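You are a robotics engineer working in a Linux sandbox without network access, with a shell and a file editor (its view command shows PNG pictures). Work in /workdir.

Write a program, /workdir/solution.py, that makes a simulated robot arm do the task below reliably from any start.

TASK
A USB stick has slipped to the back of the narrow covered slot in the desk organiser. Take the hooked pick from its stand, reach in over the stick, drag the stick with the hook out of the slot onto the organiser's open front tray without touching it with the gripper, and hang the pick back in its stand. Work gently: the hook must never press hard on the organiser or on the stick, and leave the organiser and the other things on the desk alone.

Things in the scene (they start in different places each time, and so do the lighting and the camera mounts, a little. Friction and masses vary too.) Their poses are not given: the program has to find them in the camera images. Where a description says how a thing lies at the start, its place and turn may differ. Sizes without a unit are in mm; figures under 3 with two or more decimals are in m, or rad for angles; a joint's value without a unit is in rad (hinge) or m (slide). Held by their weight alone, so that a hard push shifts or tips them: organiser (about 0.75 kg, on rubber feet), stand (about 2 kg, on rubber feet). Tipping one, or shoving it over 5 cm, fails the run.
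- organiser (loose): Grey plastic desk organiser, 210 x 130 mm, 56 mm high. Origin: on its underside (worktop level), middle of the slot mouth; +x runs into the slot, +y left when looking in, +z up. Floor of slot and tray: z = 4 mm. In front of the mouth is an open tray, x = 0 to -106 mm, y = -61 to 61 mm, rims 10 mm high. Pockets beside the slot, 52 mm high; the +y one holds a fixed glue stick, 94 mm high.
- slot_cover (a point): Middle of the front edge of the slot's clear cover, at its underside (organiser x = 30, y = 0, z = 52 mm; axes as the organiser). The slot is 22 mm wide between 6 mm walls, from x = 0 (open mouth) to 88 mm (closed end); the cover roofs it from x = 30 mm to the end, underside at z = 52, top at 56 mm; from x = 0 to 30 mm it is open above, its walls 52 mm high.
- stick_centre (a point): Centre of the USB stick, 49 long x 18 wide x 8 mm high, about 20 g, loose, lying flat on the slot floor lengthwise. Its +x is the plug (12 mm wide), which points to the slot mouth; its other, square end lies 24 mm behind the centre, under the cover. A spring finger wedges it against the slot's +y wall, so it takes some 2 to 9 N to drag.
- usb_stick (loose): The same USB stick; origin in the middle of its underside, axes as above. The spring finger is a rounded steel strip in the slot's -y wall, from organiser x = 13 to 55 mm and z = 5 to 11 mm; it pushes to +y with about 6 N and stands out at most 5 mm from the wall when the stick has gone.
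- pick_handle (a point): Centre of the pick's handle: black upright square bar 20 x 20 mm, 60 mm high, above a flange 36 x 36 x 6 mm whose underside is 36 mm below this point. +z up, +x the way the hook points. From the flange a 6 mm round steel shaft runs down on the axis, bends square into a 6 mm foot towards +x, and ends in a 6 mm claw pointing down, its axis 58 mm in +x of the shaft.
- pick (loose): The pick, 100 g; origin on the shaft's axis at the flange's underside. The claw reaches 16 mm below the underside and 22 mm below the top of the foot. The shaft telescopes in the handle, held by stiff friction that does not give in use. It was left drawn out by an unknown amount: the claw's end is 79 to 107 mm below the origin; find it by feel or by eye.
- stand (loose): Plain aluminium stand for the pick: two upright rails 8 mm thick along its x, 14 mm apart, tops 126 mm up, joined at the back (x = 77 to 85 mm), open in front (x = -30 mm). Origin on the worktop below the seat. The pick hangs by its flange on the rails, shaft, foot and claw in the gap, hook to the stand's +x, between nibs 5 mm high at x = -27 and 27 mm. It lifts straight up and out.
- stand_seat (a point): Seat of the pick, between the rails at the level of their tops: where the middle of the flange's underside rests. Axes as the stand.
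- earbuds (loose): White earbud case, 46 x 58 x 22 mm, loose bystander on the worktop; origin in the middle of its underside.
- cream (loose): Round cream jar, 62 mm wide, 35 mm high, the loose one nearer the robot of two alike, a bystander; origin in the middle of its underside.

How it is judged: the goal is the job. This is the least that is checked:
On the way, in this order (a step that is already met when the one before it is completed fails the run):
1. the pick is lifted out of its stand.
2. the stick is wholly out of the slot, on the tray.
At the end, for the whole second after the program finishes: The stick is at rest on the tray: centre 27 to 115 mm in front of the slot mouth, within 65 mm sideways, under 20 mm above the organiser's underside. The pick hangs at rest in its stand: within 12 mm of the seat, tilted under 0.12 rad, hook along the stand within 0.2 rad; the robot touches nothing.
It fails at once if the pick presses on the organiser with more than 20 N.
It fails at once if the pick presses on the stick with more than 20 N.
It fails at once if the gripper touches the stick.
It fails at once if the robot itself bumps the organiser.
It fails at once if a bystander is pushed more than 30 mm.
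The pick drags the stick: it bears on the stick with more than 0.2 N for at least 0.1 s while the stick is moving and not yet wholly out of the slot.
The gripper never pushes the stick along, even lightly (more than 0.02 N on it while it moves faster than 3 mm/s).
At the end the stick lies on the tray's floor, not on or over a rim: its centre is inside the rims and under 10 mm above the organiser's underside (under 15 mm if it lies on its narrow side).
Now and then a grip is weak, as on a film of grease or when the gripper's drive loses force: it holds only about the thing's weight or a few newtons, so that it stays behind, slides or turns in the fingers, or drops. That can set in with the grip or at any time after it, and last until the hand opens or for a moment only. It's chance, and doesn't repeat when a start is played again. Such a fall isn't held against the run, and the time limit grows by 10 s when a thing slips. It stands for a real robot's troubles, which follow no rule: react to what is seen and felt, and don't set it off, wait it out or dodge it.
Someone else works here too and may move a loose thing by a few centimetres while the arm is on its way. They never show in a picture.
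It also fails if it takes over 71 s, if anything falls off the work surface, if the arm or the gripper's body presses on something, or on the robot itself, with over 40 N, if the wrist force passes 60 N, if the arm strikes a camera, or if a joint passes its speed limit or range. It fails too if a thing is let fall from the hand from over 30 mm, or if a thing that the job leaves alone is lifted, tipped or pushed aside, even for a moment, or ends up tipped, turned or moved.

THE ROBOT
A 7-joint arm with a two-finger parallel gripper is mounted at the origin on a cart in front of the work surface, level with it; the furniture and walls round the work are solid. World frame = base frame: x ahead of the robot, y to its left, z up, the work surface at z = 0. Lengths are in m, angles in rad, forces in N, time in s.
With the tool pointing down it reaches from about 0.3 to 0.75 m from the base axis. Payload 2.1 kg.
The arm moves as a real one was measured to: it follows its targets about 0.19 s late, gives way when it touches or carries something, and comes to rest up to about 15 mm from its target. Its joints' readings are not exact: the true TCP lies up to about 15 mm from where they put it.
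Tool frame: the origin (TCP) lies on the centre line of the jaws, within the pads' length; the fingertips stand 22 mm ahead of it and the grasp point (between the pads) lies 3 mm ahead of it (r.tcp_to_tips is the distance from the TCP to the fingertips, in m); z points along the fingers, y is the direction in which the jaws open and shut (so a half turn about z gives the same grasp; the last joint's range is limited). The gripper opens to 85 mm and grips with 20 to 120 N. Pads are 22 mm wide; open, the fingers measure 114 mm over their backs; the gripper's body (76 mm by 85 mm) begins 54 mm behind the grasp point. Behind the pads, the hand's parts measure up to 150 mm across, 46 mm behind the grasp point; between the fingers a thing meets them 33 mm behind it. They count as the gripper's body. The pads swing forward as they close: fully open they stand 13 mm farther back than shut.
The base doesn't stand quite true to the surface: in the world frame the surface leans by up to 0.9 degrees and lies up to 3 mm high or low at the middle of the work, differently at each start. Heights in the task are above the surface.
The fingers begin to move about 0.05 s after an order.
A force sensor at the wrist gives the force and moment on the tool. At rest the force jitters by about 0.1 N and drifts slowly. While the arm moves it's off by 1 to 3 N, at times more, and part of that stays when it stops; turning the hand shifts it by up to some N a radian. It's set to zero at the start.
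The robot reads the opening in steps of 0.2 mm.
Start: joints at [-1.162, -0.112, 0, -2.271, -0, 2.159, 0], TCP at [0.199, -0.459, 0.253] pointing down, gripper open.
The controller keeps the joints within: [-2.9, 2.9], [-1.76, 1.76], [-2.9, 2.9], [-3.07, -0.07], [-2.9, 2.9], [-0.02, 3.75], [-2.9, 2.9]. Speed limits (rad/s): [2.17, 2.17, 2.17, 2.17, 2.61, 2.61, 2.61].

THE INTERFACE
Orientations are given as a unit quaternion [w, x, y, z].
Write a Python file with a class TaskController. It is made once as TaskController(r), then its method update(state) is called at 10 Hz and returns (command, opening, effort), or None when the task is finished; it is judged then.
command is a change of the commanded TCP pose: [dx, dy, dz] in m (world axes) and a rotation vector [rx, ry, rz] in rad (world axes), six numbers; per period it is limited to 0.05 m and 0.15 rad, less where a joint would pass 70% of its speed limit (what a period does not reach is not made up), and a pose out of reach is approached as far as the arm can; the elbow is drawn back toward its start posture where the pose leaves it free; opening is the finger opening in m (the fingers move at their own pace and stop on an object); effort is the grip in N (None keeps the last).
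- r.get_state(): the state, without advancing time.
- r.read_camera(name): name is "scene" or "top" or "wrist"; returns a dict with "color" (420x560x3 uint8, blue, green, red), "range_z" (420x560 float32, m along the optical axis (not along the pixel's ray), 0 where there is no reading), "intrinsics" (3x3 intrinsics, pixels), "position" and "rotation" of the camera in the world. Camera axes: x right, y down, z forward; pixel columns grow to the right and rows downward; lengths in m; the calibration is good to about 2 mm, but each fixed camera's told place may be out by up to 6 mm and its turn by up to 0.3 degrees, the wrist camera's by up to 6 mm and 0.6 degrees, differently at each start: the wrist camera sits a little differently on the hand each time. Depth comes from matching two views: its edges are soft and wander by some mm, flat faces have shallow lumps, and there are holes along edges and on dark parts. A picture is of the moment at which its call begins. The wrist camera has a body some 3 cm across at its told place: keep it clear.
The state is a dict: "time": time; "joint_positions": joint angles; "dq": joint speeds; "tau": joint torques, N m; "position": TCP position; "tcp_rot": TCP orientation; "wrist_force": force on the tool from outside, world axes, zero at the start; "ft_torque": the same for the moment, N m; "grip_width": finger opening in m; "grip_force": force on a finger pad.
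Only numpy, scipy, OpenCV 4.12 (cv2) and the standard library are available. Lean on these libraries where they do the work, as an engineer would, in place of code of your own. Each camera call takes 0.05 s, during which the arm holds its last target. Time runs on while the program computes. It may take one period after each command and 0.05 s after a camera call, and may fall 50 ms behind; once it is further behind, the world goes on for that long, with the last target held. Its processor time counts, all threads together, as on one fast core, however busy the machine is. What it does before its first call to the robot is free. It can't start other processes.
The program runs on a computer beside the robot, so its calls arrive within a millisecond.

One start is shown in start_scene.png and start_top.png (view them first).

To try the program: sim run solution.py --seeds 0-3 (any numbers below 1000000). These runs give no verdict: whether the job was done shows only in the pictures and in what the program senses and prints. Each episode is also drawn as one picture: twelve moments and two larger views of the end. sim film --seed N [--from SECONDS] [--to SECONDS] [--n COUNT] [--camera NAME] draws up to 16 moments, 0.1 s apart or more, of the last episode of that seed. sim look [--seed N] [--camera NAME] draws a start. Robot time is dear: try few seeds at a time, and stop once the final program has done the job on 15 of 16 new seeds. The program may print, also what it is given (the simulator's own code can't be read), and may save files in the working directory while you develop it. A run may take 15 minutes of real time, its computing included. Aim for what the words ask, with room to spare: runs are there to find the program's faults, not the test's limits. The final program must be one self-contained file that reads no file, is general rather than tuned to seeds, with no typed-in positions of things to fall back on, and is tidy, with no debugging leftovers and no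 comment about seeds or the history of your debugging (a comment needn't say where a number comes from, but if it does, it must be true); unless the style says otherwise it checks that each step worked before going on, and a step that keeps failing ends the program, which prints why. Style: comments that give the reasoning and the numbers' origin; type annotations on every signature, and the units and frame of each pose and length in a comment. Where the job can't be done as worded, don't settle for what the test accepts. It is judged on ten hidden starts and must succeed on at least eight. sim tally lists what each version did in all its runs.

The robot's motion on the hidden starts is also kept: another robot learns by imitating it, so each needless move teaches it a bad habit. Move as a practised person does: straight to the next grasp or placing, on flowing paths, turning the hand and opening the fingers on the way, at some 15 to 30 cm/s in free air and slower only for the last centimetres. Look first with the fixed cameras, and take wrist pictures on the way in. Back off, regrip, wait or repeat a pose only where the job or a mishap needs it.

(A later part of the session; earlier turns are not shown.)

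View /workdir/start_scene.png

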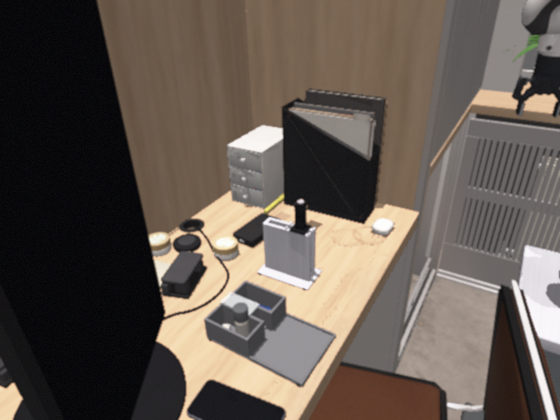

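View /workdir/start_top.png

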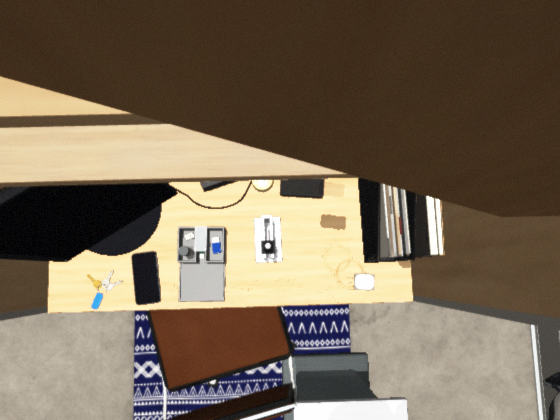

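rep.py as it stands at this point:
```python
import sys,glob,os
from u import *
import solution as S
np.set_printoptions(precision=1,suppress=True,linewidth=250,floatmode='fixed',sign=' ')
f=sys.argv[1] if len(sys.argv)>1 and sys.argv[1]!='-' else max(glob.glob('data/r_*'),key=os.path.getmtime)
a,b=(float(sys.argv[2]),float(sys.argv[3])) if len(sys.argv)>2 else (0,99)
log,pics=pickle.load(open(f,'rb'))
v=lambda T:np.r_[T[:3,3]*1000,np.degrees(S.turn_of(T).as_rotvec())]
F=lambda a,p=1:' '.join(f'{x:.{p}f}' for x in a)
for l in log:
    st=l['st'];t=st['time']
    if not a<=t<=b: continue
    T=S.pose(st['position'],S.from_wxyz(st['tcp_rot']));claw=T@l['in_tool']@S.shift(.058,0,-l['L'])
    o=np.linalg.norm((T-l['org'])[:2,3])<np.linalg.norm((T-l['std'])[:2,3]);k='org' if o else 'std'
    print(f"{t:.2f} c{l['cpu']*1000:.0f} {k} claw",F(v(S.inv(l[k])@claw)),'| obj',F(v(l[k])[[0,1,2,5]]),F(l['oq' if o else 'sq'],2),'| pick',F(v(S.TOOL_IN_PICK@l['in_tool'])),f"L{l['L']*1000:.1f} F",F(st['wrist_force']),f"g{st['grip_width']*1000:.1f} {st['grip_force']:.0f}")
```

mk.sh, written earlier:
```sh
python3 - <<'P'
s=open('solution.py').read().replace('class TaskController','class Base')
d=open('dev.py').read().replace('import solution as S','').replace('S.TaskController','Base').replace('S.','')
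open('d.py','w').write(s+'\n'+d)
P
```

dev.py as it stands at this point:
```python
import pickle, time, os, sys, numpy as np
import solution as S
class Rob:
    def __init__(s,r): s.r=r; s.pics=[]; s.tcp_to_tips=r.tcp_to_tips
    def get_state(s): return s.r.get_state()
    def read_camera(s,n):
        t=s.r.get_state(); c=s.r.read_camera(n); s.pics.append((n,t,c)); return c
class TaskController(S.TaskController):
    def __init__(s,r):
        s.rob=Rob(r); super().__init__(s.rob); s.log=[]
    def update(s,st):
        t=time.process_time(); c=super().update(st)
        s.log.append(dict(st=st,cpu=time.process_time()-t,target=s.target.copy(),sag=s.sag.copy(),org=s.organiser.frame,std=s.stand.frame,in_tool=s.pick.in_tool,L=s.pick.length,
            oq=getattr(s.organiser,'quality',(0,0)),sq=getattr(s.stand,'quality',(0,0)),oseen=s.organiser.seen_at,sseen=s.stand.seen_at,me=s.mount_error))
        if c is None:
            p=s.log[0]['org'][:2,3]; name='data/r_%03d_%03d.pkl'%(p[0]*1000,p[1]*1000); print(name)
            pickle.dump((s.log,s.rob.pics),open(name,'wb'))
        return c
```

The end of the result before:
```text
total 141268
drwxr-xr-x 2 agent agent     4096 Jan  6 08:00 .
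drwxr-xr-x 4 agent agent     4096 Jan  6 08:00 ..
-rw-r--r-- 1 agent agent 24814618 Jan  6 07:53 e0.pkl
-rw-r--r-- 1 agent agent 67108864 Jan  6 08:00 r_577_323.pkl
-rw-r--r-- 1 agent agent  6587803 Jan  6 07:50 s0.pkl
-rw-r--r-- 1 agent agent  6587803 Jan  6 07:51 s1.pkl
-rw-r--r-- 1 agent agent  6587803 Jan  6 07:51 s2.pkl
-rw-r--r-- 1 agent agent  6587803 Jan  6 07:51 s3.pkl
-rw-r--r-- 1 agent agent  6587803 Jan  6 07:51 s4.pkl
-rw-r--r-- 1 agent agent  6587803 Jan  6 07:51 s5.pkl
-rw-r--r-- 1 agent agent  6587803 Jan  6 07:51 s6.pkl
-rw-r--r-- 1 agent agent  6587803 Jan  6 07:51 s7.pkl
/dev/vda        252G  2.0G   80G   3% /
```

```bash
cd /workdir; rm data/r_*; python3 - <<'E'
s=open('dev.py').read()
s=s.replace("pickle.dump((s.log,s.rob.pics),open(name,'wb'))","""pics=[(n,t,{**c,'color':cv2.imencode('.jpg',c['color'])[1],'range_z':cv2.imencode('.png',(c['range_z'].clip(0,6)*1e4+.5).astype(np.uint16))[1]}) for n,t,c in s.rob.pics]
            pickle.dump((s.log,pics),open(name,'wb'))""").replace("import pickle,","import cv2, pickle,")
open('dev.py','w').write(s)
open('u.py','a').write('''
def dec(c): return {**c,'color':cv2.imdecode(c['color'],1),'range_z':cv2.imdecode(c['range_z'],-1).astype(np.float32)/1e4}
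''')
E
sh mk.sh; sim run d.py --seeds 0-0; python3 rep.py
```

```text
seed 0: ran (26.14 s, 1.59 s of it while the program computed)
  peaks (forces smoothed over 0.04 s; joint_speed as a share of its limit): {'wrist_N': 3.66, 'joint_speed': 0.4}
  printed:
    stand 0.6309801936149597
    organiser 0.7138640284538269
    mount [ 0.00247002 -0.00157365  0.        ]
    None
    None
    True [ 0.07463138 -0.00324631  0.00340371]
    None
    None
    True
    data/r_595_074.pkl
seed 0 drawn, picture: /workdir/pics/film_11_0.png
1 run
0.00 c457 org claw -200.3 -579.6 97.7 -0.4 0.1 38.4 | obj 595.0 74.0 4.1 -15.0 0.00 0.00 | pick -0.0 0.0 0.0 0.0 0.0 -0.0 L107.0 F 0.0 0.0 0.0 g85.4 0
0.41 c3 org claw -200.3 -579.5 97.6 -0.4 0.1 38.4 | obj 595.0 74.0 4.1 -15.0 0.00 0.00 | pick -0.0 0.0 0.0 0.0 0.0 -0.0 L107.0 F -0.1 -0.2 0.2 g79.9 0
0.51 c3 org claw -200.5 -577.8 96.6 -0.2 0.1 38.3 | obj 595.0 74.0 4.1 -15.0 0.00 0.00 | pick -0.0 0.0 0.0 0.0 0.0 -0.0 L107.0 F -0.8 -0.6 -0.1 g66.4 0
0.61 c3 org claw -200.0 -571.1 95.1 -0.0 0.3 37.9 | obj 595.0 74.0 4.1 -15.0 0.00 0.00 | pick -0.0 0.0 0.0 0.0 0.0 -0.0 L107.0 F -1.3 -0.8 -0.3 g60.0 0
0.71 c3 org claw -197.8 -558.9 95.0 -0.0 0.4 37.3 | obj 595.0 74.0 4.1 -15.0 0.00 0.00 | pick -0.0 0.0 0.0 0.0 0.0 -0.0 L107.0 F -1.7 -1.4 -0.0 g60.0 0
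0.81 c3 org claw -194.3 -540.6 97.1 -0.1 0.5 36.5 | obj 595.0 74.0 4.1 -15.0 0.00 0.00 | pick -0.0 0.0 0.0 0.0 0.0 -0.0 L107.0 F -1.5 -1.2 -0.7 g60.0 0
0.91 c3 org claw -191.0 -516.8 101.3 -0.1 0.5 35.5 | obj 595.0 74.0 4.1 -15.0 0.00 0.00 | pick -0.0 0.0 0.0 0.0 0.0 -0.0 L107.0 F -0.1 -1.1 -1.4 g60.0 0
1.01 c3 org claw -188.8 -490.9 106.6 -0.1 0.5 34.5 | obj 595.0 74.0 4.1 -15.0 0.00 0.00 | pick -0.0 0.0 0.0 0.0 0.0 -0.0 L107.0 F 1.1 0.4 -0.5 g60.0 0
1.11 c3 org claw -188.0 -464.9 111.8 -0.1 0.5 33.4 | obj 595.0 74.0 4.1 -15.0 0.00 0.00 | pick -0.0 0.0 0.0 0.0 0.0 -0.0 L107.0 F 0.5 0.5 -0.1 g60.0 0
1.21 c3 org claw -188.1 -439.5 116.1 -0.2 0.4 32.3 | obj 595.0 74.0 4.1 -15.0 0.00 0.00 | pick -0.0 0.0 0.0 0.0 0.0 -0.0 L107.0 F 1.4 1.3 -0.3 g60.0 0
1.31 c3 org claw -188.4 -414.6 119.5 -0.2 0.4 31.3 | obj 595.0 74.0 4.1 -15.0 0.00 0.00 | pick -0.0 0.0 0.0 0.0 0.0 -0.0 L107.0 F -1.6 0.5 -0.7 g60.0 0
1.41 c3 org claw -188.6 -390.1 122.1 -0.2 0.4 30.2 | obj 595.0 74.0 4.1 -15.0 0.00 0.00 | pick -0.0 0.0 0.0 0.0 0.0 -0.0 L107.0 F -0.1 1.0 -0.7 g60.0 0
1.51 c3 org claw -188.3 -365.8 124.3 -0.3 0.3 29.2 | obj 595.0 74.0 4.1 -15.0 0.00 0.00 | pick -0.0 0.0 0.0 0.0 0.0 -0.0 L107.0 F 1.2 0.3 -0.5 g60.0 0
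1.61 c3 org claw -187.6 -341.6 126.2 -0.3 0.3 28.3 | obj 595.0 74.0 4.1 -15.0 0.00 0.00 | pick -0.0 0.0 0.0 0.0 0.0 -0.0 L107.0 F 0.4 1.4 0.8 g60.0 0
1.71 c3 org claw -186.5 -317.4 128.0 -0.3 0.2 27.5 | obj 595.0 74.0 4.1 -15.0 0.00 0.00 | pick -0.0 0.0 0.0 0.0 0.0 -0.0 L107.0 F 1.3 0.3 -0.4 g60.0 0
1.81 c3 org claw -185.1 -293.3 129.7 -0.4 0.1 26.7 | obj 595.0 74.0 4.1 -15.0 0.00 0.00 | pick -0.0 0.0 0.0 0.0 0.0 -0.0 L107.0 F 0.0 0.5 -0.9 g60.0 0
1.91 c3 org claw -183.3 -269.1 131.2 -0.5 0.0 26.1 | obj 595.0 74.0 4.1 -15.0 0.00 0.00 | pick -0.0 0.0 0.0 0.0 0.0 -0.0 L107.0 F 1.2 -0.6 0.2 g60.0 0
2.01 c3 org claw -181.3 -244.9 132.4 -0.6 -0.1 25.6 | obj 595.0 74.0 4.1 -15.0 0.00 0.00 | pick -0.0 0.0 0.0 0.0 0.0 -0.0 L107.0 F 1.2 -0.8 0.1 g60.0 0
2.11 c3 org claw -178.8 -220.6 133.1 -0.7 -0.3 25.3 | obj 595.0 74.0 4.1 -15.0 0.00 0.00 | pick -0.0 0.0 0.0 0.0 0.0 -0.0 L107.0 F 0.8 0.1 0.6 g60.0 0
2.21 c4 org claw -176.9 -196.3 132.3 -0.8 -0.4 25.2 | obj 595.0 74.0 4.1 -15.0 0.00 0.00 | pick -0.0 0.0 0.0 0.0 0.0 -0.0 L107.0 F -0.8 -0.5 0.2 g60.0 0
2.31 c2 org claw -177.0 -172.4 130.5 -0.8 -0.3 25.0 | obj 595.0 74.0 4.1 -15.0 0.00 0.00 | pick -0.0 0.0 0.0 0.0 0.0 -0.0 L107.0 F 0.6 0.8 0.9 g60.0 0
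2.41 c3 org claw -176.6 -149.2 130.4 -0.9 -0.3 24.9 | obj 595.0 74.0 4.1 -15.0 0.00 0.00 | pick -0.0 0.0 0.0 0.0 0.0 -0.0 L107.0 F 1.3 -0.2 -0.6 g60.0 0
2.51 c3 org claw -175.5 -125.8 131.5 -1.0 -0.3 24.9 | obj 595.0 74.0 4.1 -15.0 0.00 0.00 | pick -0.0 0.0 0.0 0.0 0.0 -0.0 L107.0 F -0.4 -1.1 -1.1 g60.0 0
2.61 c2 org claw -173.8 -102.2 133.0 -1.1 -0.3 24.9 | obj 595.0 74.0 4.1 -15.0 0.00 0.00 | pick -0.0 0.0 0.0 0.0 0.0 -0.0 L107.0 F 0.1 -0.5 -0.5 g60.0 0
2.71 c3 org claw -169.7 -78.6 134.4 -1.2 -0.3 24.9 | obj 595.0 74.0 4.1 -15.0 0.00 0.00 | pick -0.0 0.0 0.0 0.0 0.0 -0.0 L107.0 F 0.3 0.7 -1.1 g60.0 0
2.81 c3 org claw -164.5 -53.9 135.2 -1.1 -0.4 24.8 | obj 595.0 74.0 4.1 -15.0 0.00 0.00 | pick -0.0 0.0 0.0 0.0 0.0 -0.0 L107.0 F 0.9 -0.4 -0.6 g60.0 0
2.91 c3 org claw -159.2 -27.4 135.5 -0.7 -0.5 24.8 | obj 595.0 74.0 4.1 -15.0 0.00 0.00 | pick -0.0 0.0 0.0 0.0 0.0 -0.0 L107.0 F 1.2 -0.9 -0.4 g60.0 0
3.01 c3 org claw -154.5 0.2 135.4 -0.1 -0.5 24.7 | obj 595.0 74.0 4.1 -15.0 0.00 0.00 | pick -0.0 0.0 0.0 0.0 0.0 -0.0 L107.0 F -1.0 -1.9 0.1 g60.0 0
3.11 c3 org claw -149.6 25.6 135.4 0.1 -0.4 24.7 | obj 595.0 74.0 4.1 -15.0 0.00 0.00 | pick -0.0 0.0 0.0 0.0 0.0 -0.0 L107.0 F 1.8 0.9 -0.3 g60.0 0
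3.21 c3 org claw -144.5 49.8 135.6 0.1 -0.3 24.7 | obj 595.0 74.0 4.1 -15.0 0.00 0.00 | pick -0.0 0.0 0.0 0.0 0.0 -0.0 L107.0 F 0.2 -1.2 -0.0 g60.0 0
3.31 c3 org claw -139.2 73.5 135.9 -0.0 -0.3 24.7 | obj 595.0 74.0 4.1 -15.0 0.00 0.00 | pick -0.0 0.0 0.0 0.0 0.0 -0.0 L107.0 F 1.8 -1.4 -0.3 g60.0 0
3.41 c3 org claw -133.8 97.2 136.4 -0.2 -0.3 24.8 | obj 595.0 74.0 4.1 -15.0 0.00 0.00 | pick -0.0 0.0 0.0 0.0 0.0 -0.0 L107.0 F -0.3 -0.7 0.4 g60.0 0
3.51 c3 org claw -128.4 121.1 137.0 -0.3 -0.3 24.9 | obj 595.0 74.0 4.1 -15.0 0.00 0.00 | pick -0.0 0.0 0.0 0.0 0.0 -0.0 L107.0 F 1.5 0.2 -1.1 g60.0 0
3.61 c101 std claw -61.2 -158.5 137.8 -0.4 -0.3 0.0 | obj 547.0 413.0 6.7 10.0 0.00 0.00 | pick -0.0 0.0 0.0 0.0 0.0 -0.0 L107.0 F 0.5 0.4 -2.0 g60.0 0
3.76 c81 std claw -37.0 -128.2 137.7 -0.1 -0.6 0.1 | obj 547.0 413.0 6.7 10.0 0.06 0.00 | pick -0.0 0.0 0.0 0.0 0.0 -0.0 L107.0 F 1.3 -0.1 0.8 g60.0 0
3.91 c33 std claw -9.7 -100.7 128.2 0.6 -0.8 3.2 | obj 550.1 413.1 14.1 7.0 0.42 0.00 | pick -0.0 0.0 0.0 0.0 0.0 -0.0 L107.0 F 1.7 -0.2 -0.7 g60.0 0
4.06 c71 std claw 10.3 -68.9 124.0 0.9 -0.4 3.5 | obj 551.0 413.6 15.8 6.8 0.60 0.00 | pick -0.0 0.0 0.0 0.0 0.0 -0.0 L107.0 F 0.8 -0.4 1.2 g60.0 0
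4.21 c129 std claw 28.1 -41.0 120.1 1.1 -0.1 2.9 | obj 551.5 414.3 15.9 6.6 0.58 0.00 | pick -0.0 0.0 0.0 0.0 0.0 -0.0 L107.0 F 1.8 -0.1 1.0 g60.0 0
4.36 c225 std claw 44.3 -16.6 111.0 1.3 0.1 1.9 | obj 551.8 414.4 15.9 6.6 0.58 0.01 | pick -0.0 0.0 0.0 0.0 0.0 -0.0 L107.0 F 0.9 0.5 -0.1 g60.0 0
4.51 c219 std claw 53.3 -1.8 93.1 1.3 0.6 1.0 | obj 551.6 414.7 15.9 6.7 0.62 0.00 | pick -0.0 0.0 0.0 0.0 0.0 -0.0 L107.0 F 1.5 0.7 -1.0 g60.0 0
4.66 c204 std claw 56.0 1.6 79.7 1.0 1.2 0.4 | obj 551.6 414.9 16.0 6.8 0.62 0.00 | pick -0.0 0.0 0.0 0.0 0.0 -0.0 L107.0 F 1.3 -0.3 -0.8 g60.0 0
4.81 c103 std claw 57.1 -2.0 73.4 0.4 1.3 0.2 | obj 551.3 414.9 15.8 6.8 0.63 0.00 | pick -0.0 0.0 0.0 0.0 0.0 -0.0 L107.0 F 0.7 -0.7 -0.1 g60.0 0
4.96 c235 std claw 56.5 -5.2 63.6 -0.2 1.5 0.0 | obj 551.4 415.1 15.9 6.8 0.61 0.01 | pick -0.0 0.0 0.0 0.0 0.0 -0.0 L107.0 F 0.9 -0.4 0.5 g60.0 0
5.11 c185 std claw 57.4 -5.2 48.0 -0.4 1.4 -0.1 | obj 550.9 415.3 15.9 6.8 0.61 0.00 | pick -0.0 0.0 0.0 0.0 0.0 -0.0 L107.0 F -0.1 -0.4 -1.2 g60.0 0
5.26 c92 std claw 58.3 -4.8 33.3 -0.5 1.3 -0.1 | obj 550.6 415.5 15.9 6.9 0.62 0.00 | pick -0.0 0.0 0.0 0.0 0.0 -0.0 L107.0 F 1.1 -0.9 -0.4 g60.0 0
5.41 c142 std claw 59.5 -4.6 23.7 -0.7 0.9 0.0 | obj 550.4 415.8 15.9 6.8 0.58 0.00 | pick -0.0 0.0 0.0 0.0 0.0 -0.0 L107.0 F 0.5 0.2 -1.3 g60.0 0
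5.56 c30 std claw 61.3 -4.3 19.3 -0.8 0.4 0.2 | obj 550.2 415.9 16.0 6.8 0.59 0.00 | pick -0.0 0.0 0.0 0.0 0.0 -0.0 L107.0 F 0.9 -0.3 0.1 g60.0 0
5.71 c1 std claw 62.3 -2.3 17.7 -0.6 0.2 0.1 | obj 550.2 415.9 16.0 6.8 0.59 0.00 | pick -0.0 0.0 0.0 0.0 0.0 -0.0 L107.0 F 1.1 -0.8 0.0 g60.0 0
5.81 c1 std claw 62.6 -0.8 16.9 -0.5 0.1 -0.1 | obj 550.2 415.9 16.0 6.8 0.59 0.00 | pick -0.0 0.0 0.0 0.0 0.0 -0.0 L107.0 F 1.1 -0.1 -0.2 g54.1 0
5.91 c1 std claw 62.6 -0.1 16.0 -0.4 0.1 -0.3 | obj 550.2 415.9 16.0 6.8 0.59 0.00 | pick -0.0 0.0 0.0 0.0 0.0 -0.0 L107.0 F 1.1 -0.5 -0.2 g39.4 0
6.01 c4 std claw 62.3 0.0 15.4 -0.4 0.2 -0.6 | obj 550.2 415.9 16.0 6.8 0.59 0.00 | pick -0.0 0.0 0.0 0.0 0.0 -0.0 L107.0 F 1.0 -0.1 -0.1 g24.3 0
6.11 c6 std claw 62.7 -0.0 16.1 -0.4 0.1 -0.8 | obj 550.2 415.9 16.0 6.8 0.59 0.00 | pick -0.0 0.0 0.0 0.0 0.0 -0.0 L107.0 F 1.0 -0.1 -0.9 g19.1 78
6.21 c1 std claw 62.3 -0.4 15.6 -0.5 0.1 -1.0 | obj 550.2 415.9 16.0 6.8 0.59 0.00 | pick -0.0 0.0 0.0 0.0 0.0 -0.0 L107.0 F 0.7 -0.5 0.7 g19.1 78
6.31 c3 std claw 62.3 -0.5 15.7 -0.5 0.1 -1.1 | obj 550.2 415.9 16.0 6.8 0.59 0.00 | pick -0.0 0.0 0.0 0.0 0.0 -0.0 L107.0 F 0.8 -0.4 -0.4 g19.1 78
6.41 c108 std claw 60.9 -2.5 19.3 -0.3 0.2 -2.7 | obj 550.2 415.9 16.0 6.8 0.59 0.00 | pick -1.2 -0.9 3.7 0.2 0.1 -1.6 L107.0 F 0.9 -0.3 -0.3 g19.1 78
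6.56 c172 std claw 59.1 -0.5 17.8 -0.1 1.7 -1.1 | obj 550.2 415.9 16.0 6.8 0.59 0.00 | pick -0.3 -0.8 3.6 0.4 1.6 0.0 L107.0 F 0.9 -0.4 -1.4 g19.1 78
6.71 c93 std claw 61.8 0.1 23.2 0.1 1.0 -1.6 | obj 550.2 415.9 16.0 6.8 0.59 0.00 | pick 0.3 -0.8 3.5 0.3 1.1 -0.6 L107.0 F 1.6 -0.3 -1.5 g19.1 78
6.86 c68 std claw 65.5 2.3 39.5 0.6 0.0 -1.4 | obj 550.2 415.9 16.0 6.8 0.59 0.00 | pick 0.2 -0.8 3.7 0.3 0.9 -0.6 L107.0 F 1.8 -0.4 -0.7 g19.1 78
7.01 c141 std claw 64.1 1.7 62.5 0.5 0.1 -0.5 | obj 550.2 415.9 16.0 6.8 0.59 0.00 | pick -0.1 -0.9 3.7 0.2 1.2 0.2 L107.0 F 0.8 -0.5 -0.6 g19.1 78
7.16 c135 std claw 63.5 -0.4 88.2 0.4 -0.5 -0.9 | obj 550.2 415.9 16.0 6.8 0.59 0.00 | pick 0.1 -0.9 3.7 0.1 0.7 -0.3 L107.0 F 1.5 1.1 0.8 g19.1 78
7.31 c63 std claw 61.0 -0.7 112.0 0.4 0.1 -0.2 | obj 550.2 415.9 16.0 6.8 0.59 0.00 | pick 0.3 -0.9 3.7 0.2 1.2 0.4 L107.0 F 1.2 0.4 -0.6 g19.1 78
7.46 c281 std claw 59.0 -5.2 154.2 0.4 0.3 -1.1 | obj 550.2 415.9 16.0 6.8 0.59 0.00 | pick 0.1 -0.8 3.6 0.3 1.2 -0.3 L86.9 F 0.8 2.0 -0.1 g19.1 78
7.61 c174 std claw 57.6 -20.9 169.3 0.4 0.2 -2.1 | obj 550.2 415.9 16.0 6.8 0.59 0.00 | pick -0.0 -0.7 3.6 0.3 1.1 -0.1 L86.8 F 0.9 0.5 -0.7 g19.1 78
7.76 c165 std claw 48.2 -52.0 169.6 -0.3 1.3 -3.4 | obj 550.2 415.9 16.0 6.8 0.59 0.00 | pick -0.1 -0.8 3.6 0.3 1.4 0.5 L86.6 F 0.5 0.5 0.2 g19.1 78
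7.91 c137 std claw 36.4 -89.6 162.6 -0.9 2.3 -5.3 | obj 550.2 415.9 16.0 6.8 0.59 0.00 | pick -0.1 -0.9 3.6 0.1 1.5 0.8 L86.6 F 1.0 1.5 -0.0 g19.1 78
8.06 c135 std claw 24.7 -126.8 156.2 -0.8 2.8 -8.4 | obj 550.2 415.9 16.0 6.8 0.59 0.00 | pick -0.4 -0.7 3.5 0.4 1.8 0.1 L86.6 F 1.4 -0.1 -2.2 g19.1 78
8.21 c258 std claw 13.9 -163.4 152.5 -0.9 2.5 -10.5 | obj 550.2 415.9 16.0 6.8 0.59 0.00 | pick 0.2 -0.8 3.6 0.3 1.5 0.5 L86.5 F -0.2 0.3 -0.7 g19.1 78
8.45 c124 org claw -59.6 122.5 149.8 -0.7 1.5 4.5 | obj 601.6 70.8 12.7 -11.8 0.49 0.00 | pick -0.3 -0.7 3.5 0.4 1.5 -0.0 L86.4 F 0.5 -1.5 -0.8 g19.1 78
8.60 c70 org claw -61.0 99.3 143.9 -0.5 2.1 3.3 | obj 601.7 70.5 14.9 -12.1 0.68 0.02 | pick -0.4 -0.8 3.6 0.4 1.7 0.2 L86.4 F 1.9 -0.8 -1.6 g19.1 78
8.75 c50 org claw -58.8 67.4 135.8 -0.4 2.0 2.1 | obj 601.8 70.3 14.6 -11.8 0.78 0.00 | pick -0.5 -0.8 3.5 0.3 1.7 0.4 L86.4 F 3.1 -0.6 -0.4 g19.1 78
8.90 c114 org claw -55.5 33.3 124.4 0.0 1.7 0.7 | obj 601.4 70.2 14.4 -12.0 0.69 0.00 | pick -0.2 -0.8 3.7 0.3 1.9 0.2 L86.4 F 1.9 -3.1 -1.0 g19.1 78
9.05 c175 org claw -55.4 11.5 106.0 0.4 1.3 -0.4 | obj 601.4 70.0 14.1 -11.6 0.56 0.01 | pick -0.7 -0.8 3.7 0.3 1.9 0.4 L86.4 F 0.6 -3.3 -0.4 g19.1 78
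9.20 c90 org claw -58.1 4.2 83.5 0.6 0.9 -0.6 | obj 601.1 70.7 14.0 -11.6 0.40 0.00 | pick -0.7 -0.8 3.6 0.4 1.8 0.3 L86.4 F 1.6 -2.4 -2.0 g19.1 78
9.35 c147 org claw -58.4 4.2 63.1 0.6 0.4 -0.2 | obj 601.1 70.7 14.0 -11.6 0.28 0.00 | pick -0.1 -0.8 3.6 0.3 1.6 0.5 L86.4 F 1.8 -1.3 -1.7 g19.1 78
9.50 c164 org claw -55.0 5.7 46.0 0.7 0.3 -0.2 | obj 601.1 70.7 14.0 -11.6 0.25 0.00 | pick -0.7 -0.8 3.6 0.4 1.7 0.3 L86.4 F 1.2 -0.7 -1.0 g19.1 78
9.65 c132 org claw -47.6 5.4 32.3 0.7 0.3 0.0 | obj 601.1 70.7 14.0 -11.6 0.21 0.00 | pick 0.1 -0.8 3.5 0.4 1.8 0.4 L86.4 F 2.1 -1.6 -1.4 g19.1 78
9.80 c132 org claw -35.8 3.8 25.9 0.5 0.0 0.2 | obj 601.1 70.7 14.0 -11.6 0.28 0.00 | pick -0.4 -0.8 3.5 0.3 1.6 0.6 L86.4 F 2.0 -0.9 -1.0 g19.1 78
9.95 c56 org claw -24.8 1.7 24.3 0.5 -0.1 -0.2 | obj 600.6 71.9 13.4 -11.4 0.38 0.00 | pick -0.5 -0.7 3.6 0.4 1.7 0.4 L86.4 F 1.9 -0.9 -1.4 g19.1 78
10.10 c59 org claw -19.1 2.2 23.6 0.5 -0.2 -0.2 | obj 600.6 71.8 13.4 -11.4 0.42 0.00 | pick -0.2 -0.7 3.5 0.3 1.7 0.5 L86.4 F 1.9 -0.8 -1.1 g19.1 78
10.25 c49 org claw -10.3 3.7 24.9 0.6 -0.5 -0.1 | obj 600.6 71.7 13.3 -11.4 0.50 0.00 | pick -0.6 -0.8 3.5 0.3 1.7 0.6 L86.4 F 0.5 -0.5 -1.0 g19.1 78
10.40 c44 org claw 4.4 4.2 26.0 0.7 -1.1 0.0 | obj 600.2 71.7 13.2 -11.7 0.62 0.00 | pick -0.5 -0.7 3.6 0.4 1.7 0.2 L86.4 F 1.4 -0.4 -0.6 g19.1 78
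10.55 c54 org claw 20.2 4.2 25.1 0.9 -1.6 -0.2 | obj 599.6 71.4 13.2 -11.6 0.75 0.00 | pick -0.1 -0.7 3.4 0.5 1.5 0.1 L86.4 F 2.3 -1.2 -0.5 g19.1 78
10.70 c75 org claw 31.5 3.4 23.4 0.6 -1.4 -0.1 | obj 599.5 71.3 13.1 -11.6 0.81 0.00 | pick -0.2 -0.7 3.6 0.4 1.6 0.2 L86.4 F 2.7 -1.5 -0.2 g19.1 78
10.85 c161 org claw 40.2 3.0 21.9 0.4 -0.9 -0.0 | obj 599.5 71.0 13.0 -11.6 0.80 0.00 | pick -0.5 -0.7 3.5 0.4 1.8 0.2 L86.4 F 1.5 -1.5 -1.5 g19.1 78
11.00 c83 org claw 48.7 2.2 21.7 0.3 -0.8 -0.4 | obj 599.3 70.8 13.0 -11.8 0.78 0.00 | pick -0.8 -0.7 3.5 0.4 1.7 -0.4 L86.4 F 2.1 -1.1 -1.4 g19.1 78
11.15 c161 org claw 56.1 2.3 21.4 0.1 -0.4 -0.1 | obj 599.3 70.4 12.8 -11.5 0.77 0.00 | pick -0.7 -0.7 3.6 0.4 2.0 0.1 L86.4 F 1.4 -0.9 -1.4 g19.1 78
11.30 c252 org claw 63.6 2.2 21.3 0.0 -0.3 0.3 | obj 599.3 70.3 12.8 -11.6 0.72 0.00 | pick -0.1 -0.7 3.5 0.4 1.9 0.3 L86.4 F 1.4 -1.4 -0.8 g19.1 78
11.45 c181 org claw 70.2 1.5 21.3 -0.2 -0.3 0.0 | obj 599.2 69.9 12.7 -11.5 0.70 0.00 | pick -0.2 -0.7 3.5 0.3 1.8 0.1 L86.4 F 1.9 -1.3 -1.8 g19.1 78
11.60 c195 org claw 77.2 0.9 22.0 -0.2 -1.0 -0.3 | obj 599.1 69.8 12.7 -11.6 0.67 0.00 | pick 0.4 -0.7 3.6 0.4 1.1 -0.2 L86.4 F 1.7 -0.9 -0.9 g19.1 78
11.75 c3 org claw 80.3 0.3 21.4 -0.2 -1.0 -0.3 | obj 599.1 69.8 12.7 -11.6 0.67 0.00 | pick 0.4 -0.7 3.6 0.4 1.1 -0.2 L86.4 F 2.2 -1.4 -1.1 g19.1 78
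11.85 c4 org claw 80.4 -0.3 21.0 -0.3 -0.8 -0.2 | obj 599.1 69.8 12.7 -11.6 0.67 0.00 | pick 0.4 -0.7 3.6 0.4 1.1 -0.2 L86.4 F 1.7 -1.2 -1.0 g19.1 78
11.95 c3 org claw 80.4 -0.7 20.4 -0.4 -0.6 -0.1 | obj 599.1 69.8 12.7 -11.6 0.67 0.00 | pick 0.4 -0.7 3.6 0.4 1.1 -0.2 L86.4 F 2.4 -1.1 -1.2 g19.1 78
12.05 c2 org claw 80.3 -1.0 19.2 -0.4 -0.5 -0.1 | obj 599.1 69.8 12.7 -11.6 0.67 0.00 | pick 0.4 -0.7 3.6 0.4 1.1 -0.2 L86.4 F 1.8 -0.9 -1.5 g19.1 78
12.15 c3 org claw 79.5 -1.4 17.2 -0.5 -0.4 -0.1 | obj 599.1 69.8 12.7 -11.6 0.67 0.00 | pick 0.4 -0.7 3.6 0.4 1.1 -0.2 L86.4 F 2.4 -1.0 -1.2 g19.1 78
12.25 c3 org claw 78.6 -1.8 14.9 -0.5 -0.2 -0.1 | obj 599.1 69.8 12.7 -11.6 0.67 0.00 | pick 0.4 -0.7 3.6 0.4 1.1 -0.2 L86.4 F 1.8 -0.4 -1.0 g19.1 78
12.35 c3 org claw 77.8 -2.2 12.7 -0.6 -0.0 -0.1 | obj 599.1 69.8 12.7 -11.6 0.67 0.00 | pick 0.4 -0.7 3.6 0.4 1.1 -0.2 L86.4 F 2.0 -0.5 -1.1 g19.1 78
12.45 c3 org claw 77.1 -2.6 10.6 -0.7 0.1 -0.1 | obj 599.1 69.8 12.7 -11.6 0.67 0.00 | pick 0.4 -0.7 3.6 0.4 1.1 -0.2 L86.4 F 1.3 -0.8 -0.8 g19.1 78
12.55 c2 org claw 76.4 -3.0 8.6 -0.7 0.3 -0.1 | obj 599.1 69.8 12.7 -11.6 0.67 0.00 | pick 0.4 -0.7 3.6 0.4 1.1 -0.2 L86.4 F 1.9 -0.5 -0.8 g19.1 78
12.65 c2 org claw 75.7 -3.2 6.7 -0.8 0.4 -0.0 | obj 599.1 69.8 12.7 -11.6 0.67 0.00 | pick 0.4 -0.7 3.6 0.4 1.1 -0.2 L86.4 F 1.9 -0.8 -1.0 g19.1 78
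12.75 c3 org claw 75.0 -3.3 4.7 -0.8 0.6 -0.0 | obj 599.1 69.8 12.7 -11.6 0.67 0.00 | pick 0.4 -0.7 3.6 0.4 1.1 -0.2 L86.4 F 1.5 -1.0 -0.7 g19.1 78
12.85 c209 org claw 73.8 -2.9 3.2 -0.8 1.0 0.4 | obj 599.1 69.9 12.4 -11.6 0.70 0.00 | pick -0.1 -0.7 3.5 0.4 1.4 0.2 L86.4 F 0.9 -0.9 1.8 g19.1 78
13.00 c216 org claw 74.3 -3.2 3.5 -0.9 0.8 0.1 | obj 599.1 69.9 12.5 -11.6 0.69 0.00 | pick -0.1 -0.8 3.6 0.3 1.2 -0.1 L86.4 F 1.5 -1.2 1.2 g19.1 78
13.15 c207 org claw 73.8 -3.4 3.3 -0.8 1.2 -0.4 | obj 599.0 69.8 12.4 -11.5 0.68 0.00 | pick -0.1 -0.7 3.7 0.4 1.6 -0.6 L86.4 F 1.7 -1.4 1.2 g19.1 78
13.30 c171 org claw 74.1 -2.6 3.4 -0.8 0.9 -0.1 | obj 599.0 70.0 12.5 -11.6 0.70 0.00 | pick -0.1 -0.7 3.6 0.3 1.3 -0.3 L86.4 F 2.2 -1.8 0.7 g19.1 78
13.45 c94 org claw 72.1 -0.9 3.0 -0.8 1.1 0.5 | obj 599.0 69.8 12.3 -11.5 0.69 0.00 | pick -0.8 -0.8 3.5 0.3 1.5 0.2 L86.4 F 2.3 -1.2 1.9 g19.1 78
13.60 c133 org claw 71.5 0.4 4.0 -0.7 0.1 0.5 | obj 599.0 69.9 12.4 -11.5 0.68 0.00 | pick 0.2 -0.8 3.6 0.3 0.7 0.1 L86.4 F 2.8 -1.3 0.9 g19.1 78
13.75 c120 org claw 68.4 0.6 3.2 -0.4 0.4 0.4 | obj 598.9 70.3 12.4 -11.6 0.70 0.00 | pick -0.4 -0.8 3.6 0.3 1.6 -0.2 L86.4 F 5.3 -1.9 -0.2 g19.1 78
13.90 c134 org claw 66.4 -1.3 3.8 -0.7 -0.4 -0.3 | obj 598.9 70.5 12.5 -11.7 0.72 0.00 | pick 0.0 -1.1 3.8 -0.2 1.1 -1.1 L86.4 F 4.8 -2.1 -0.1 g19.1 78
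14.05 c105 org claw 60.2 -1.1 3.6 -0.5 -0.3 -0.5 | obj 598.9 70.6 12.6 -11.6 0.75 0.00 | pick 0.1 -1.0 3.7 0.0 1.2 -1.3 L86.4 F 5.0 -1.6 -0.4 g19.1 78
14.20 c204 org claw 51.9 0.2 3.4 -0.3 0.0 0.9 | obj 598.9 70.9 12.6 -11.7 0.75 0.00 | pick -0.2 -0.9 3.6 0.1 1.4 -0.2 L86.4 F 5.0 -1.9 -0.6 g19.1 78
14.35 c84 org claw 43.8 0.9 3.4 -0.0 0.2 1.2 | obj 599.1 71.0 12.6 -11.7 0.73 0.00 | pick -0.2 -0.8 3.6 0.3 1.5 -0.0 L86.4 F 5.2 -2.0 -0.8 g19.1 78
14.50 c62 org claw 37.1 0.9 3.2 0.2 0.4 1.0 | obj 599.2 71.1 12.7 -11.6 0.70 0.00 | pick -0.1 -0.7 3.5 0.4 1.5 -0.1 L86.4 F 5.1 -1.5 -0.4 g19.1 78
14.65 c30 org claw 30.9 0.8 3.3 0.3 0.3 0.7 | obj 599.3 71.4 12.7 -11.8 0.69 0.00 | pick -0.2 -0.7 3.6 0.4 1.5 -0.2 L86.4 F 4.8 -2.1 -0.8 g19.1 78
14.80 c111 org claw 25.7 1.2 3.4 0.3 0.2 0.6 | obj 599.4 71.4 12.8 -11.7 0.62 0.00 | pick 0.0 -0.6 3.4 0.5 1.3 0.1 L86.4 F 4.8 -1.9 -0.5 g19.1 78
14.95 c112 org claw 16.3 2.0 3.2 0.5 0.7 0.3 | obj 600.0 71.5 12.9 -11.7 0.53 0.00 | pick -0.3 -0.5 3.5 0.7 1.6 -0.1 L86.4 F 2.2 -1.4 0.2 g19.1 78
15.10 c167 org claw 7.6 2.9 3.0 0.3 1.2 -0.1 | obj 600.4 71.2 13.0 -11.2 0.47 0.00 | pick -0.4 -0.7 3.5 0.5 1.7 0.1 L86.4 F 2.1 -0.4 0.7 g19.1 78
15.25 c92 org claw 1.7 3.4 3.1 0.1 1.3 0.1 | obj 600.6 71.4 13.0 -11.3 0.42 0.00 | pick -0.2 -0.7 3.5 0.4 1.7 0.4 L86.4 F 2.5 -0.8 0.1 g19.1 78
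15.40 c53 org claw -1.8 3.5 3.1 0.2 1.1 -0.0 | obj 600.5 71.5 13.0 -11.2 0.38 0.00 | pick -0.3 -0.7 3.4 0.4 1.7 0.4 L86.4 F 2.4 -1.2 0.3 g19.1 78
15.55 c70 org claw -4.2 3.3 3.3 0.3 0.8 -0.3 | obj 600.5 71.6 13.0 -11.3 0.38 0.00 | pick -0.2 -0.7 3.4 0.5 1.5 0.2 L86.4 F 2.3 -1.6 -0.2 g19.1 78
15.70 c75 org claw -7.6 3.1 3.2 0.3 0.9 -0.1 | obj 600.5 71.7 13.1 -11.3 0.35 0.00 | pick -0.4 -0.7 3.5 0.4 1.7 0.4 L86.4 F 2.6 -0.9 0.1 g19.1 78
15.85 c81 org claw -10.6 2.6 3.4 0.4 0.5 -0.3 | obj 600.5 71.9 13.0 -11.4 0.33 0.00 | pick -0.2 -0.6 3.5 0.5 1.5 0.0 L86.4 F 2.3 -1.0 -0.1 g19.1 78
16.00 c132 org claw -14.3 2.4 3.2 0.2 0.4 -0.2 | obj 600.5 72.0 13.1 -11.3 0.31 0.00 | pick -0.3 -0.7 3.4 0.4 1.5 0.2 L86.4 F 2.2 -0.9 0.2 g19.1 78
16.15 c194 org claw -18.4 2.4 3.3 0.3 0.3 -0.3 | obj 600.5 72.0 13.1 -11.3 0.28 0.00 | pick -0.3 -0.6 3.4 0.6 1.5 0.1 L86.4 F 2.5 -1.0 -0.7 g19.1 78
16.38 c169 org claw -24.7 2.2 3.3 0.1 0.6 -0.0 | obj 600.5 72.0 13.1 -11.3 0.23 0.00 | pick -0.3 -0.7 3.5 0.5 1.7 0.2 L86.4 F 1.8 -1.4 -0.6 g19.1 78
16.58 c165 org claw -28.1 1.9 3.5 -0.1 0.4 0.3 | obj 600.5 72.0 13.1 -11.3 0.19 0.00 | pick 0.1 -0.7 3.5 0.4 1.6 0.5 L86.4 F 2.0 -0.9 -0.8 g19.1 78
16.73 c76 org claw -30.2 1.5 3.6 -0.1 0.3 -0.0 | obj 600.5 72.0 13.1 -11.3 0.19 0.00 | pick 0.1 -0.7 3.5 0.4 1.6 0.2 L86.4 F 2.0 -0.5 -0.6 g19.1 78
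16.88 c81 org claw -32.2 1.6 3.7 -0.1 0.3 0.1 | obj 600.5 72.0 13.1 -11.3 0.19 0.00 | pick -0.1 -0.7 3.5 0.4 1.6 0.4 L86.4 F 2.1 -1.1 -1.4 g19.1 78
17.03 c93 org claw -30.1 2.4 8.7 0.1 -0.1 0.0 | obj 600.5 72.0 13.1 -11.3 0.19 0.00 | pick -0.3 -0.8 3.5 0.4 1.8 0.3 L86.4 F 1.7 -1.1 -0.6 g19.1 78
17.18 c74 org claw -26.6 3.9 19.8 0.6 -0.8 -0.3 | obj 600.5 72.0 13.1 -11.3 0.19 0.00 | pick -0.7 -0.6 3.6 0.5 1.8 0.1 L86.4 F 1.5 -0.5 -1.4 g19.1 78
17.33 c46 org claw -25.3 3.7 34.0 0.3 -1.1 0.3 | obj 600.5 72.0 13.1 -11.3 0.19 0.00 | pick -0.3 -0.9 3.6 0.3 1.8 0.6 L86.4 F 2.0 -1.0 -1.6 g19.1 78
17.48 c54 org claw -25.0 3.2 49.8 0.4 -1.1 -0.2 | obj 600.5 72.0 13.1 -11.3 0.19 0.00 | pick -0.6 -0.7 3.6 0.4 1.7 0.3 L86.4 F 2.6 -0.5 -1.9 g19.1 78
17.63 c30 org claw -23.3 2.4 66.8 0.2 -1.5 -0.4 | obj 600.5 72.0 13.1 -11.3 0.19 0.00 | pick -0.1 -0.8 3.5 0.3 1.3 0.1 L86.4 F 2.2 0.1 -1.8 g19.1 78
17.78 c35 org claw -23.9 2.1 84.4 0.2 -0.9 -0.4 | obj 600.5 72.0 13.1 -11.3 0.19 0.00 | pick -0.4 -0.7 3.6 0.4 1.7 0.2 L86.4 F 1.6 -1.0 -1.1 g19.1 78
17.93 c36 org claw -23.3 1.4 104.9 -0.0 -0.9 -0.6 | obj 600.5 72.0 13.1 -11.3 0.19 0.00 | pick -0.2 -0.8 3.5 0.4 1.5 0.0 L86.4 F 1.7 -0.8 -0.5 g19.1 78
18.08 c43 org claw -23.9 9.2 127.1 -0.1 -0.6 0.5 | obj 600.5 72.0 13.1 -11.3 0.19 0.00 | pick -0.1 -0.7 3.5 0.4 1.8 0.4 L86.4 F 2.2 -1.2 -0.9 g19.1 78
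18.23 c49 org claw -25.9 28.7 147.2 -0.2 -0.9 2.1 | obj 600.5 72.0 13.1 -11.3 0.19 0.00 | pick -0.1 -0.8 3.6 0.3 1.7 0.4 L86.4 F 1.3 -2.6 -1.4 g19.1 78
18.38 c41 org claw -31.4 56.7 161.8 -0.3 -1.1 4.0 | obj 600.5 72.0 13.1 -11.3 0.19 0.00 | pick -0.2 -0.8 3.6 0.2 1.7 0.6 L86.4 F 2.7 -0.7 0.9 g19.1 78
18.53 c43 org claw -36.9 86.4 170.6 -0.1 -1.4 5.3 | obj 600.5 72.0 13.1 -11.3 0.19 0.00 | pick -0.0 -0.8 3.6 0.3 1.6 0.4 L86.4 F 0.6 -0.5 0.3 g19.1 78
18.68 c40 org claw -41.2 115.2 173.4 0.1 -1.2 6.6 | obj 600.5 72.0 13.1 -11.3 0.19 0.00 | pick -0.3 -0.8 3.6 0.3 1.7 0.4 L86.4 F 0.9 -0.2 -1.2 g19.1 78
18.83 c46 org claw -44.5 142.6 173.2 0.2 -0.9 7.9 | obj 600.5 72.0 13.1 -11.3 0.19 0.00 | pick -0.6 -0.7 3.6 0.3 1.8 0.3 L86.4 F 1.2 1.4 -1.0 g19.1 78
18.98 c37 std claw 19.5 -170.8 169.8 -0.3 -0.7 -9.2 | obj 550.2 415.9 16.0 6.8 0.59 0.00 | pick -0.0 -0.8 3.5 0.3 1.4 0.1 L86.4 F 1.6 -0.7 -1.6 g19.1 78
19.13 c110 std claw 24.5 -145.3 168.6 -0.1 -0.2 -7.3 | obj 550.2 415.9 16.0 6.8 0.00 0.00 | pick -0.1 -0.8 3.6 0.2 1.6 0.7 L86.4 F 0.5 -1.4 -1.0 g19.1 78
19.28 c50 std claw 28.1 -119.4 167.4 0.5 0.2 -6.4 | obj 551.0 413.0 15.8 6.9 0.45 0.00 | pick 0.1 -0.7 3.5 0.2 1.7 0.6 L86.4 F 0.3 -0.2 -1.6 g19.1 78
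19.43 c61 std claw 31.9 -98.3 166.7 0.6 0.4 -5.4 | obj 551.1 413.6 16.0 6.6 0.93 0.00 | pick -0.7 -0.7 3.5 0.3 1.8 0.3 L86.4 F 0.8 0.0 -1.2 g19.1 78
19.58 c73 std claw 37.9 -80.5 165.9 0.6 0.1 -4.8 | obj 551.0 413.9 16.2 6.6 0.95 0.00 | pick -0.2 -0.7 3.4 0.4 1.4 -0.1 L86.4 F 1.7 -0.1 -1.4 g19.1 78
19.73 c61 std claw 41.8 -63.3 164.1 0.3 0.2 -3.7 | obj 550.8 414.1 16.4 6.7 0.92 0.01 | pick -0.3 -0.8 3.4 0.4 1.6 0.2 L86.4 F 0.4 -0.1 -0.9 g19.1 78
19.88 c56 std claw 45.3 -47.4 161.6 0.3 0.4 -2.8 | obj 551.4 413.9 16.4 6.9 0.93 0.02 | pick -0.2 -0.7 3.5 0.4 1.8 0.2 L86.4 F 0.1 -0.8 -1.7 g19.1 78
20.03 c73 std claw 49.8 -32.5 158.7 0.1 0.3 -1.6 | obj 550.6 414.2 16.4 6.7 0.96 0.00 | pick -0.5 -0.8 3.5 0.2 1.6 0.3 L86.4 F 0.8 -0.5 -1.3 g19.1 78
20.18 c112 std claw 52.6 -18.5 154.1 0.2 0.3 -0.5 | obj 551.1 414.3 16.5 6.6 0.93 0.01 | pick -0.9 -0.8 3.5 0.3 1.7 0.5 L86.4 F 0.8 -0.4 -0.6 g19.1 78
20.33 c106 std claw 54.3 -8.2 146.6 0.2 0.3 -0.6 | obj 551.5 414.5 16.6 6.8 0.90 0.01 | pick -0.1 -0.8 3.4 0.3 1.5 0.1 L86.4 F 1.1 -0.1 -1.4 g19.1 78
20.48 c84 std claw 54.4 -2.8 139.2 -0.1 0.9 0.1 | obj 551.2 414.8 16.5 6.8 0.71 0.00 | pick -0.1 -0.8 3.4 0.3 1.8 0.7 L86.4 F 0.6 -0.1 -1.4 g19.1 78
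20.63 c61 std claw 56.4 -1.9 138.0 0.0 0.7 -0.4 | obj 551.1 414.7 16.4 6.9 0.63 0.01 | pick 0.1 -0.7 3.4 0.4 1.6 0.3 L86.4 F 1.2 -0.3 -1.1 g19.1 78
20.78 c74 std claw 56.0 -3.2 134.8 -0.4 1.1 0.2 | obj 550.8 414.8 16.4 6.7 0.65 0.00 | pick -0.3 -0.8 3.6 0.3 1.8 0.7 L86.4 F 0.4 -0.6 -0.3 g19.1 78
20.93 c126 std claw 56.2 -3.7 125.0 -0.4 1.3 -0.3 | obj 550.9 414.9 16.4 6.9 0.69 0.00 | pick 0.0 -0.7 3.4 0.4 1.7 0.4 L86.4 F 0.5 -0.8 -1.2 g19.1 78
21.08 c45 std claw 56.7 -3.0 111.0 -0.5 1.4 -0.2 | obj 550.7 415.0 16.4 7.0 0.81 0.00 | pick -0.1 -0.8 3.5 0.3 1.9 0.6 L86.4 F 1.4 -0.9 -1.1 g19.1 78
21.23 c90 std claw 57.7 -2.5 97.0 -0.4 1.0 -0.3 | obj 550.4 415.2 16.4 6.9 0.74 0.00 | pick -0.2 -0.8 3.5 0.3 1.6 0.4 L86.4 F 2.0 -0.7 -1.3 g19.1 78
21.38 c64 std claw 57.8 -3.8 84.2 -0.6 0.6 -1.6 | obj 550.4 415.6 16.4 6.9 0.75 0.00 | pick -0.2 -1.0 3.5 0.1 1.5 -1.0 L86.4 F 0.5 0.1 -1.4 g19.1 78
21.53 c49 std claw 59.0 -9.0 73.2 -1.5 -0.1 -4.7 | obj 549.9 415.8 16.4 6.9 0.75 0.00 | pick 0.0 -1.6 3.9 -0.9 1.0 -4.1 L86.4 F -0.1 0.1 -1.0 g19.1 78
21.68 c102 std claw 59.3 -2.5 61.0 -0.3 -0.0 -0.7 | obj 549.9 416.0 16.4 6.9 0.66 0.00 | pick 0.5 -0.9 3.7 0.2 1.1 -0.2 L86.4 F 0.9 0.4 -1.2 g19.1 78
21.83 c3 std claw 59.1 -1.0 50.3 -0.2 -0.1 -0.0 | obj 549.9 416.0 16.4 6.9 0.66 0.00 | pick 0.5 -0.9 3.7 0.2 1.1 -0.2 L86.4 F 1.7 0.2 -1.2 g19.1 78
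21.93 c4 std claw 58.7 -1.5 46.0 -0.2 -0.1 0.0 | obj 549.9 416.0 16.4 6.9 0.66 0.00 | pick 0.5 -0.9 3.7 0.2 1.1 -0.2 L86.4 F 1.0 -0.1 -0.7 g19.1 78
22.03 c2 std claw 58.9 -2.2 44.6 -0.3 -0.1 0.0 | obj 549.9 416.0 16.4 6.9 0.66 0.00 | pick 0.5 -0.9 3.7 0.2 1.1 -0.2 L86.4 F 0.7 -0.0 -1.0 g19.1 78
22.13 c3 std claw 59.2 -2.7 44.3 -0.4 -0.2 0.0 | obj 549.9 416.0 16.4 6.9 0.66 0.00 | pick 0.5 -0.9 3.7 0.2 1.1 -0.2 L86.4 F 0.9 -0.2 -1.0 g19.1 78
22.23 c3 std claw 59.4 -3.1 43.7 -0.5 -0.2 0.0 | obj 549.9 416.0 16.4 6.9 0.66 0.00 | pick 0.5 -0.9 3.7 0.2 1.1 -0.2 L86.4 F 0.6 -0.2 -0.7 g19.1 78
22.33 c4 std claw 59.4 -3.5 42.4 -0.6 -0.3 0.0 | obj 549.9 416.0 16.4 6.9 0.66 0.00 | pick 0.5 -0.9 3.7 0.2 1.1 -0.2 L86.4 F 1.3 0.1 -0.8 g19.1 78
22.43 c2 std claw 59.4 -3.9 40.5 -0.7 -0.3 0.1 | obj 549.9 416.0 16.4 6.9 0.66 0.00 | pick 0.5 -0.9 3.7 0.2 1.1 -0.2 L86.4 F 0.9 0.2 -1.0 g19.1 78
22.53 c2 std claw 59.7 -3.9 40.3 -0.8 -0.4 0.1 | obj 549.9 416.0 16.4 6.9 0.66 0.00 | pick 0.5 -0.9 3.7 0.2 1.1 -0.2 L86.4 F -0.0 -0.6 2.7 g19.1 79
22.63 c1 std claw 60.0 -4.0 40.2 -0.8 -0.4 0.1 | obj 549.9 416.0 16.4 6.9 0.66 0.00 | pick 0.5 -0.9 3.7 0.2 1.1 -0.2 L86.4 F 0.7 -0.2 -0.3 g25.0 0
22.73 c1 std claw 60.5 -5.0 40.3 -1.0 -0.5 0.1 | obj 549.9 416.0 16.4 6.9 0.66 0.00 | pick 0.5 -0.9 3.7 0.2 1.1 -0.2 L86.4 F 0.6 -0.4 -0.1 g39.9 0
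22.83 c1 std claw 61.0 -5.9 40.3 -1.1 -0.6 0.1 | obj 549.9 416.0 16.4 6.9 0.66 0.00 | pick 0.5 -0.9 3.7 0.2 1.1 -0.2 L86.4 F 1.1 0.1 -0.2 g54.8 0
22.93 c92 std claw 61.6 -6.8 40.4 -1.2 -0.7 0.0 | obj 549.5 416.4 16.3 7.0 0.60 0.00 | pick 0.5 -0.9 3.7 0.2 1.1 -0.2 L86.4 F 0.7 0.2 -0.0 g60.0 0
23.08 c29 std claw 62.0 -7.2 40.5 -1.4 -0.8 0.1 | obj 549.2 416.5 16.4 6.9 0.59 0.00 | pick 0.5 -0.9 3.7 0.2 1.1 -0.2 L86.4 F 0.6 -0.3 -0.3 g60.0 0
23.23 c95 std claw 66.3 -4.9 46.1 -1.1 -1.2 0.0 | obj 549.3 416.4 16.4 7.0 0.61 0.00 | pick 0.5 -0.9 3.7 0.2 1.1 -0.2 L86.4 F 0.6 0.3 -0.8 g60.0 0
23.38 c90 std claw 69.6 -2.8 63.0 -0.8 -1.5 -0.2 | obj 549.5 416.1 16.5 6.9 0.65 0.00 | pick 0.5 -0.9 3.7 0.2 1.1 -0.2 L86.4 F 1.0 -0.3 -0.5 g60.0 0
23.53 c102 std claw 68.7 -1.2 88.7 -0.5 -1.2 -0.6 | obj 549.9 415.6 16.3 6.8 0.64 0.01 | pick 0.5 -0.9 3.7 0.2 1.1 -0.2 L86.4 F 1.6 1.0 -0.8 g60.0 0
23.68 c0 std claw 65.4 -0.6 110.0 -0.2 -0.7 -0.9 | obj 549.9 415.6 16.3 6.8 0.64 0.01 | pick 0.5 -0.9 3.7 0.2 1.1 -0.2 L86.4 F -1.2 -0.1 1.1 g60.0 0
```

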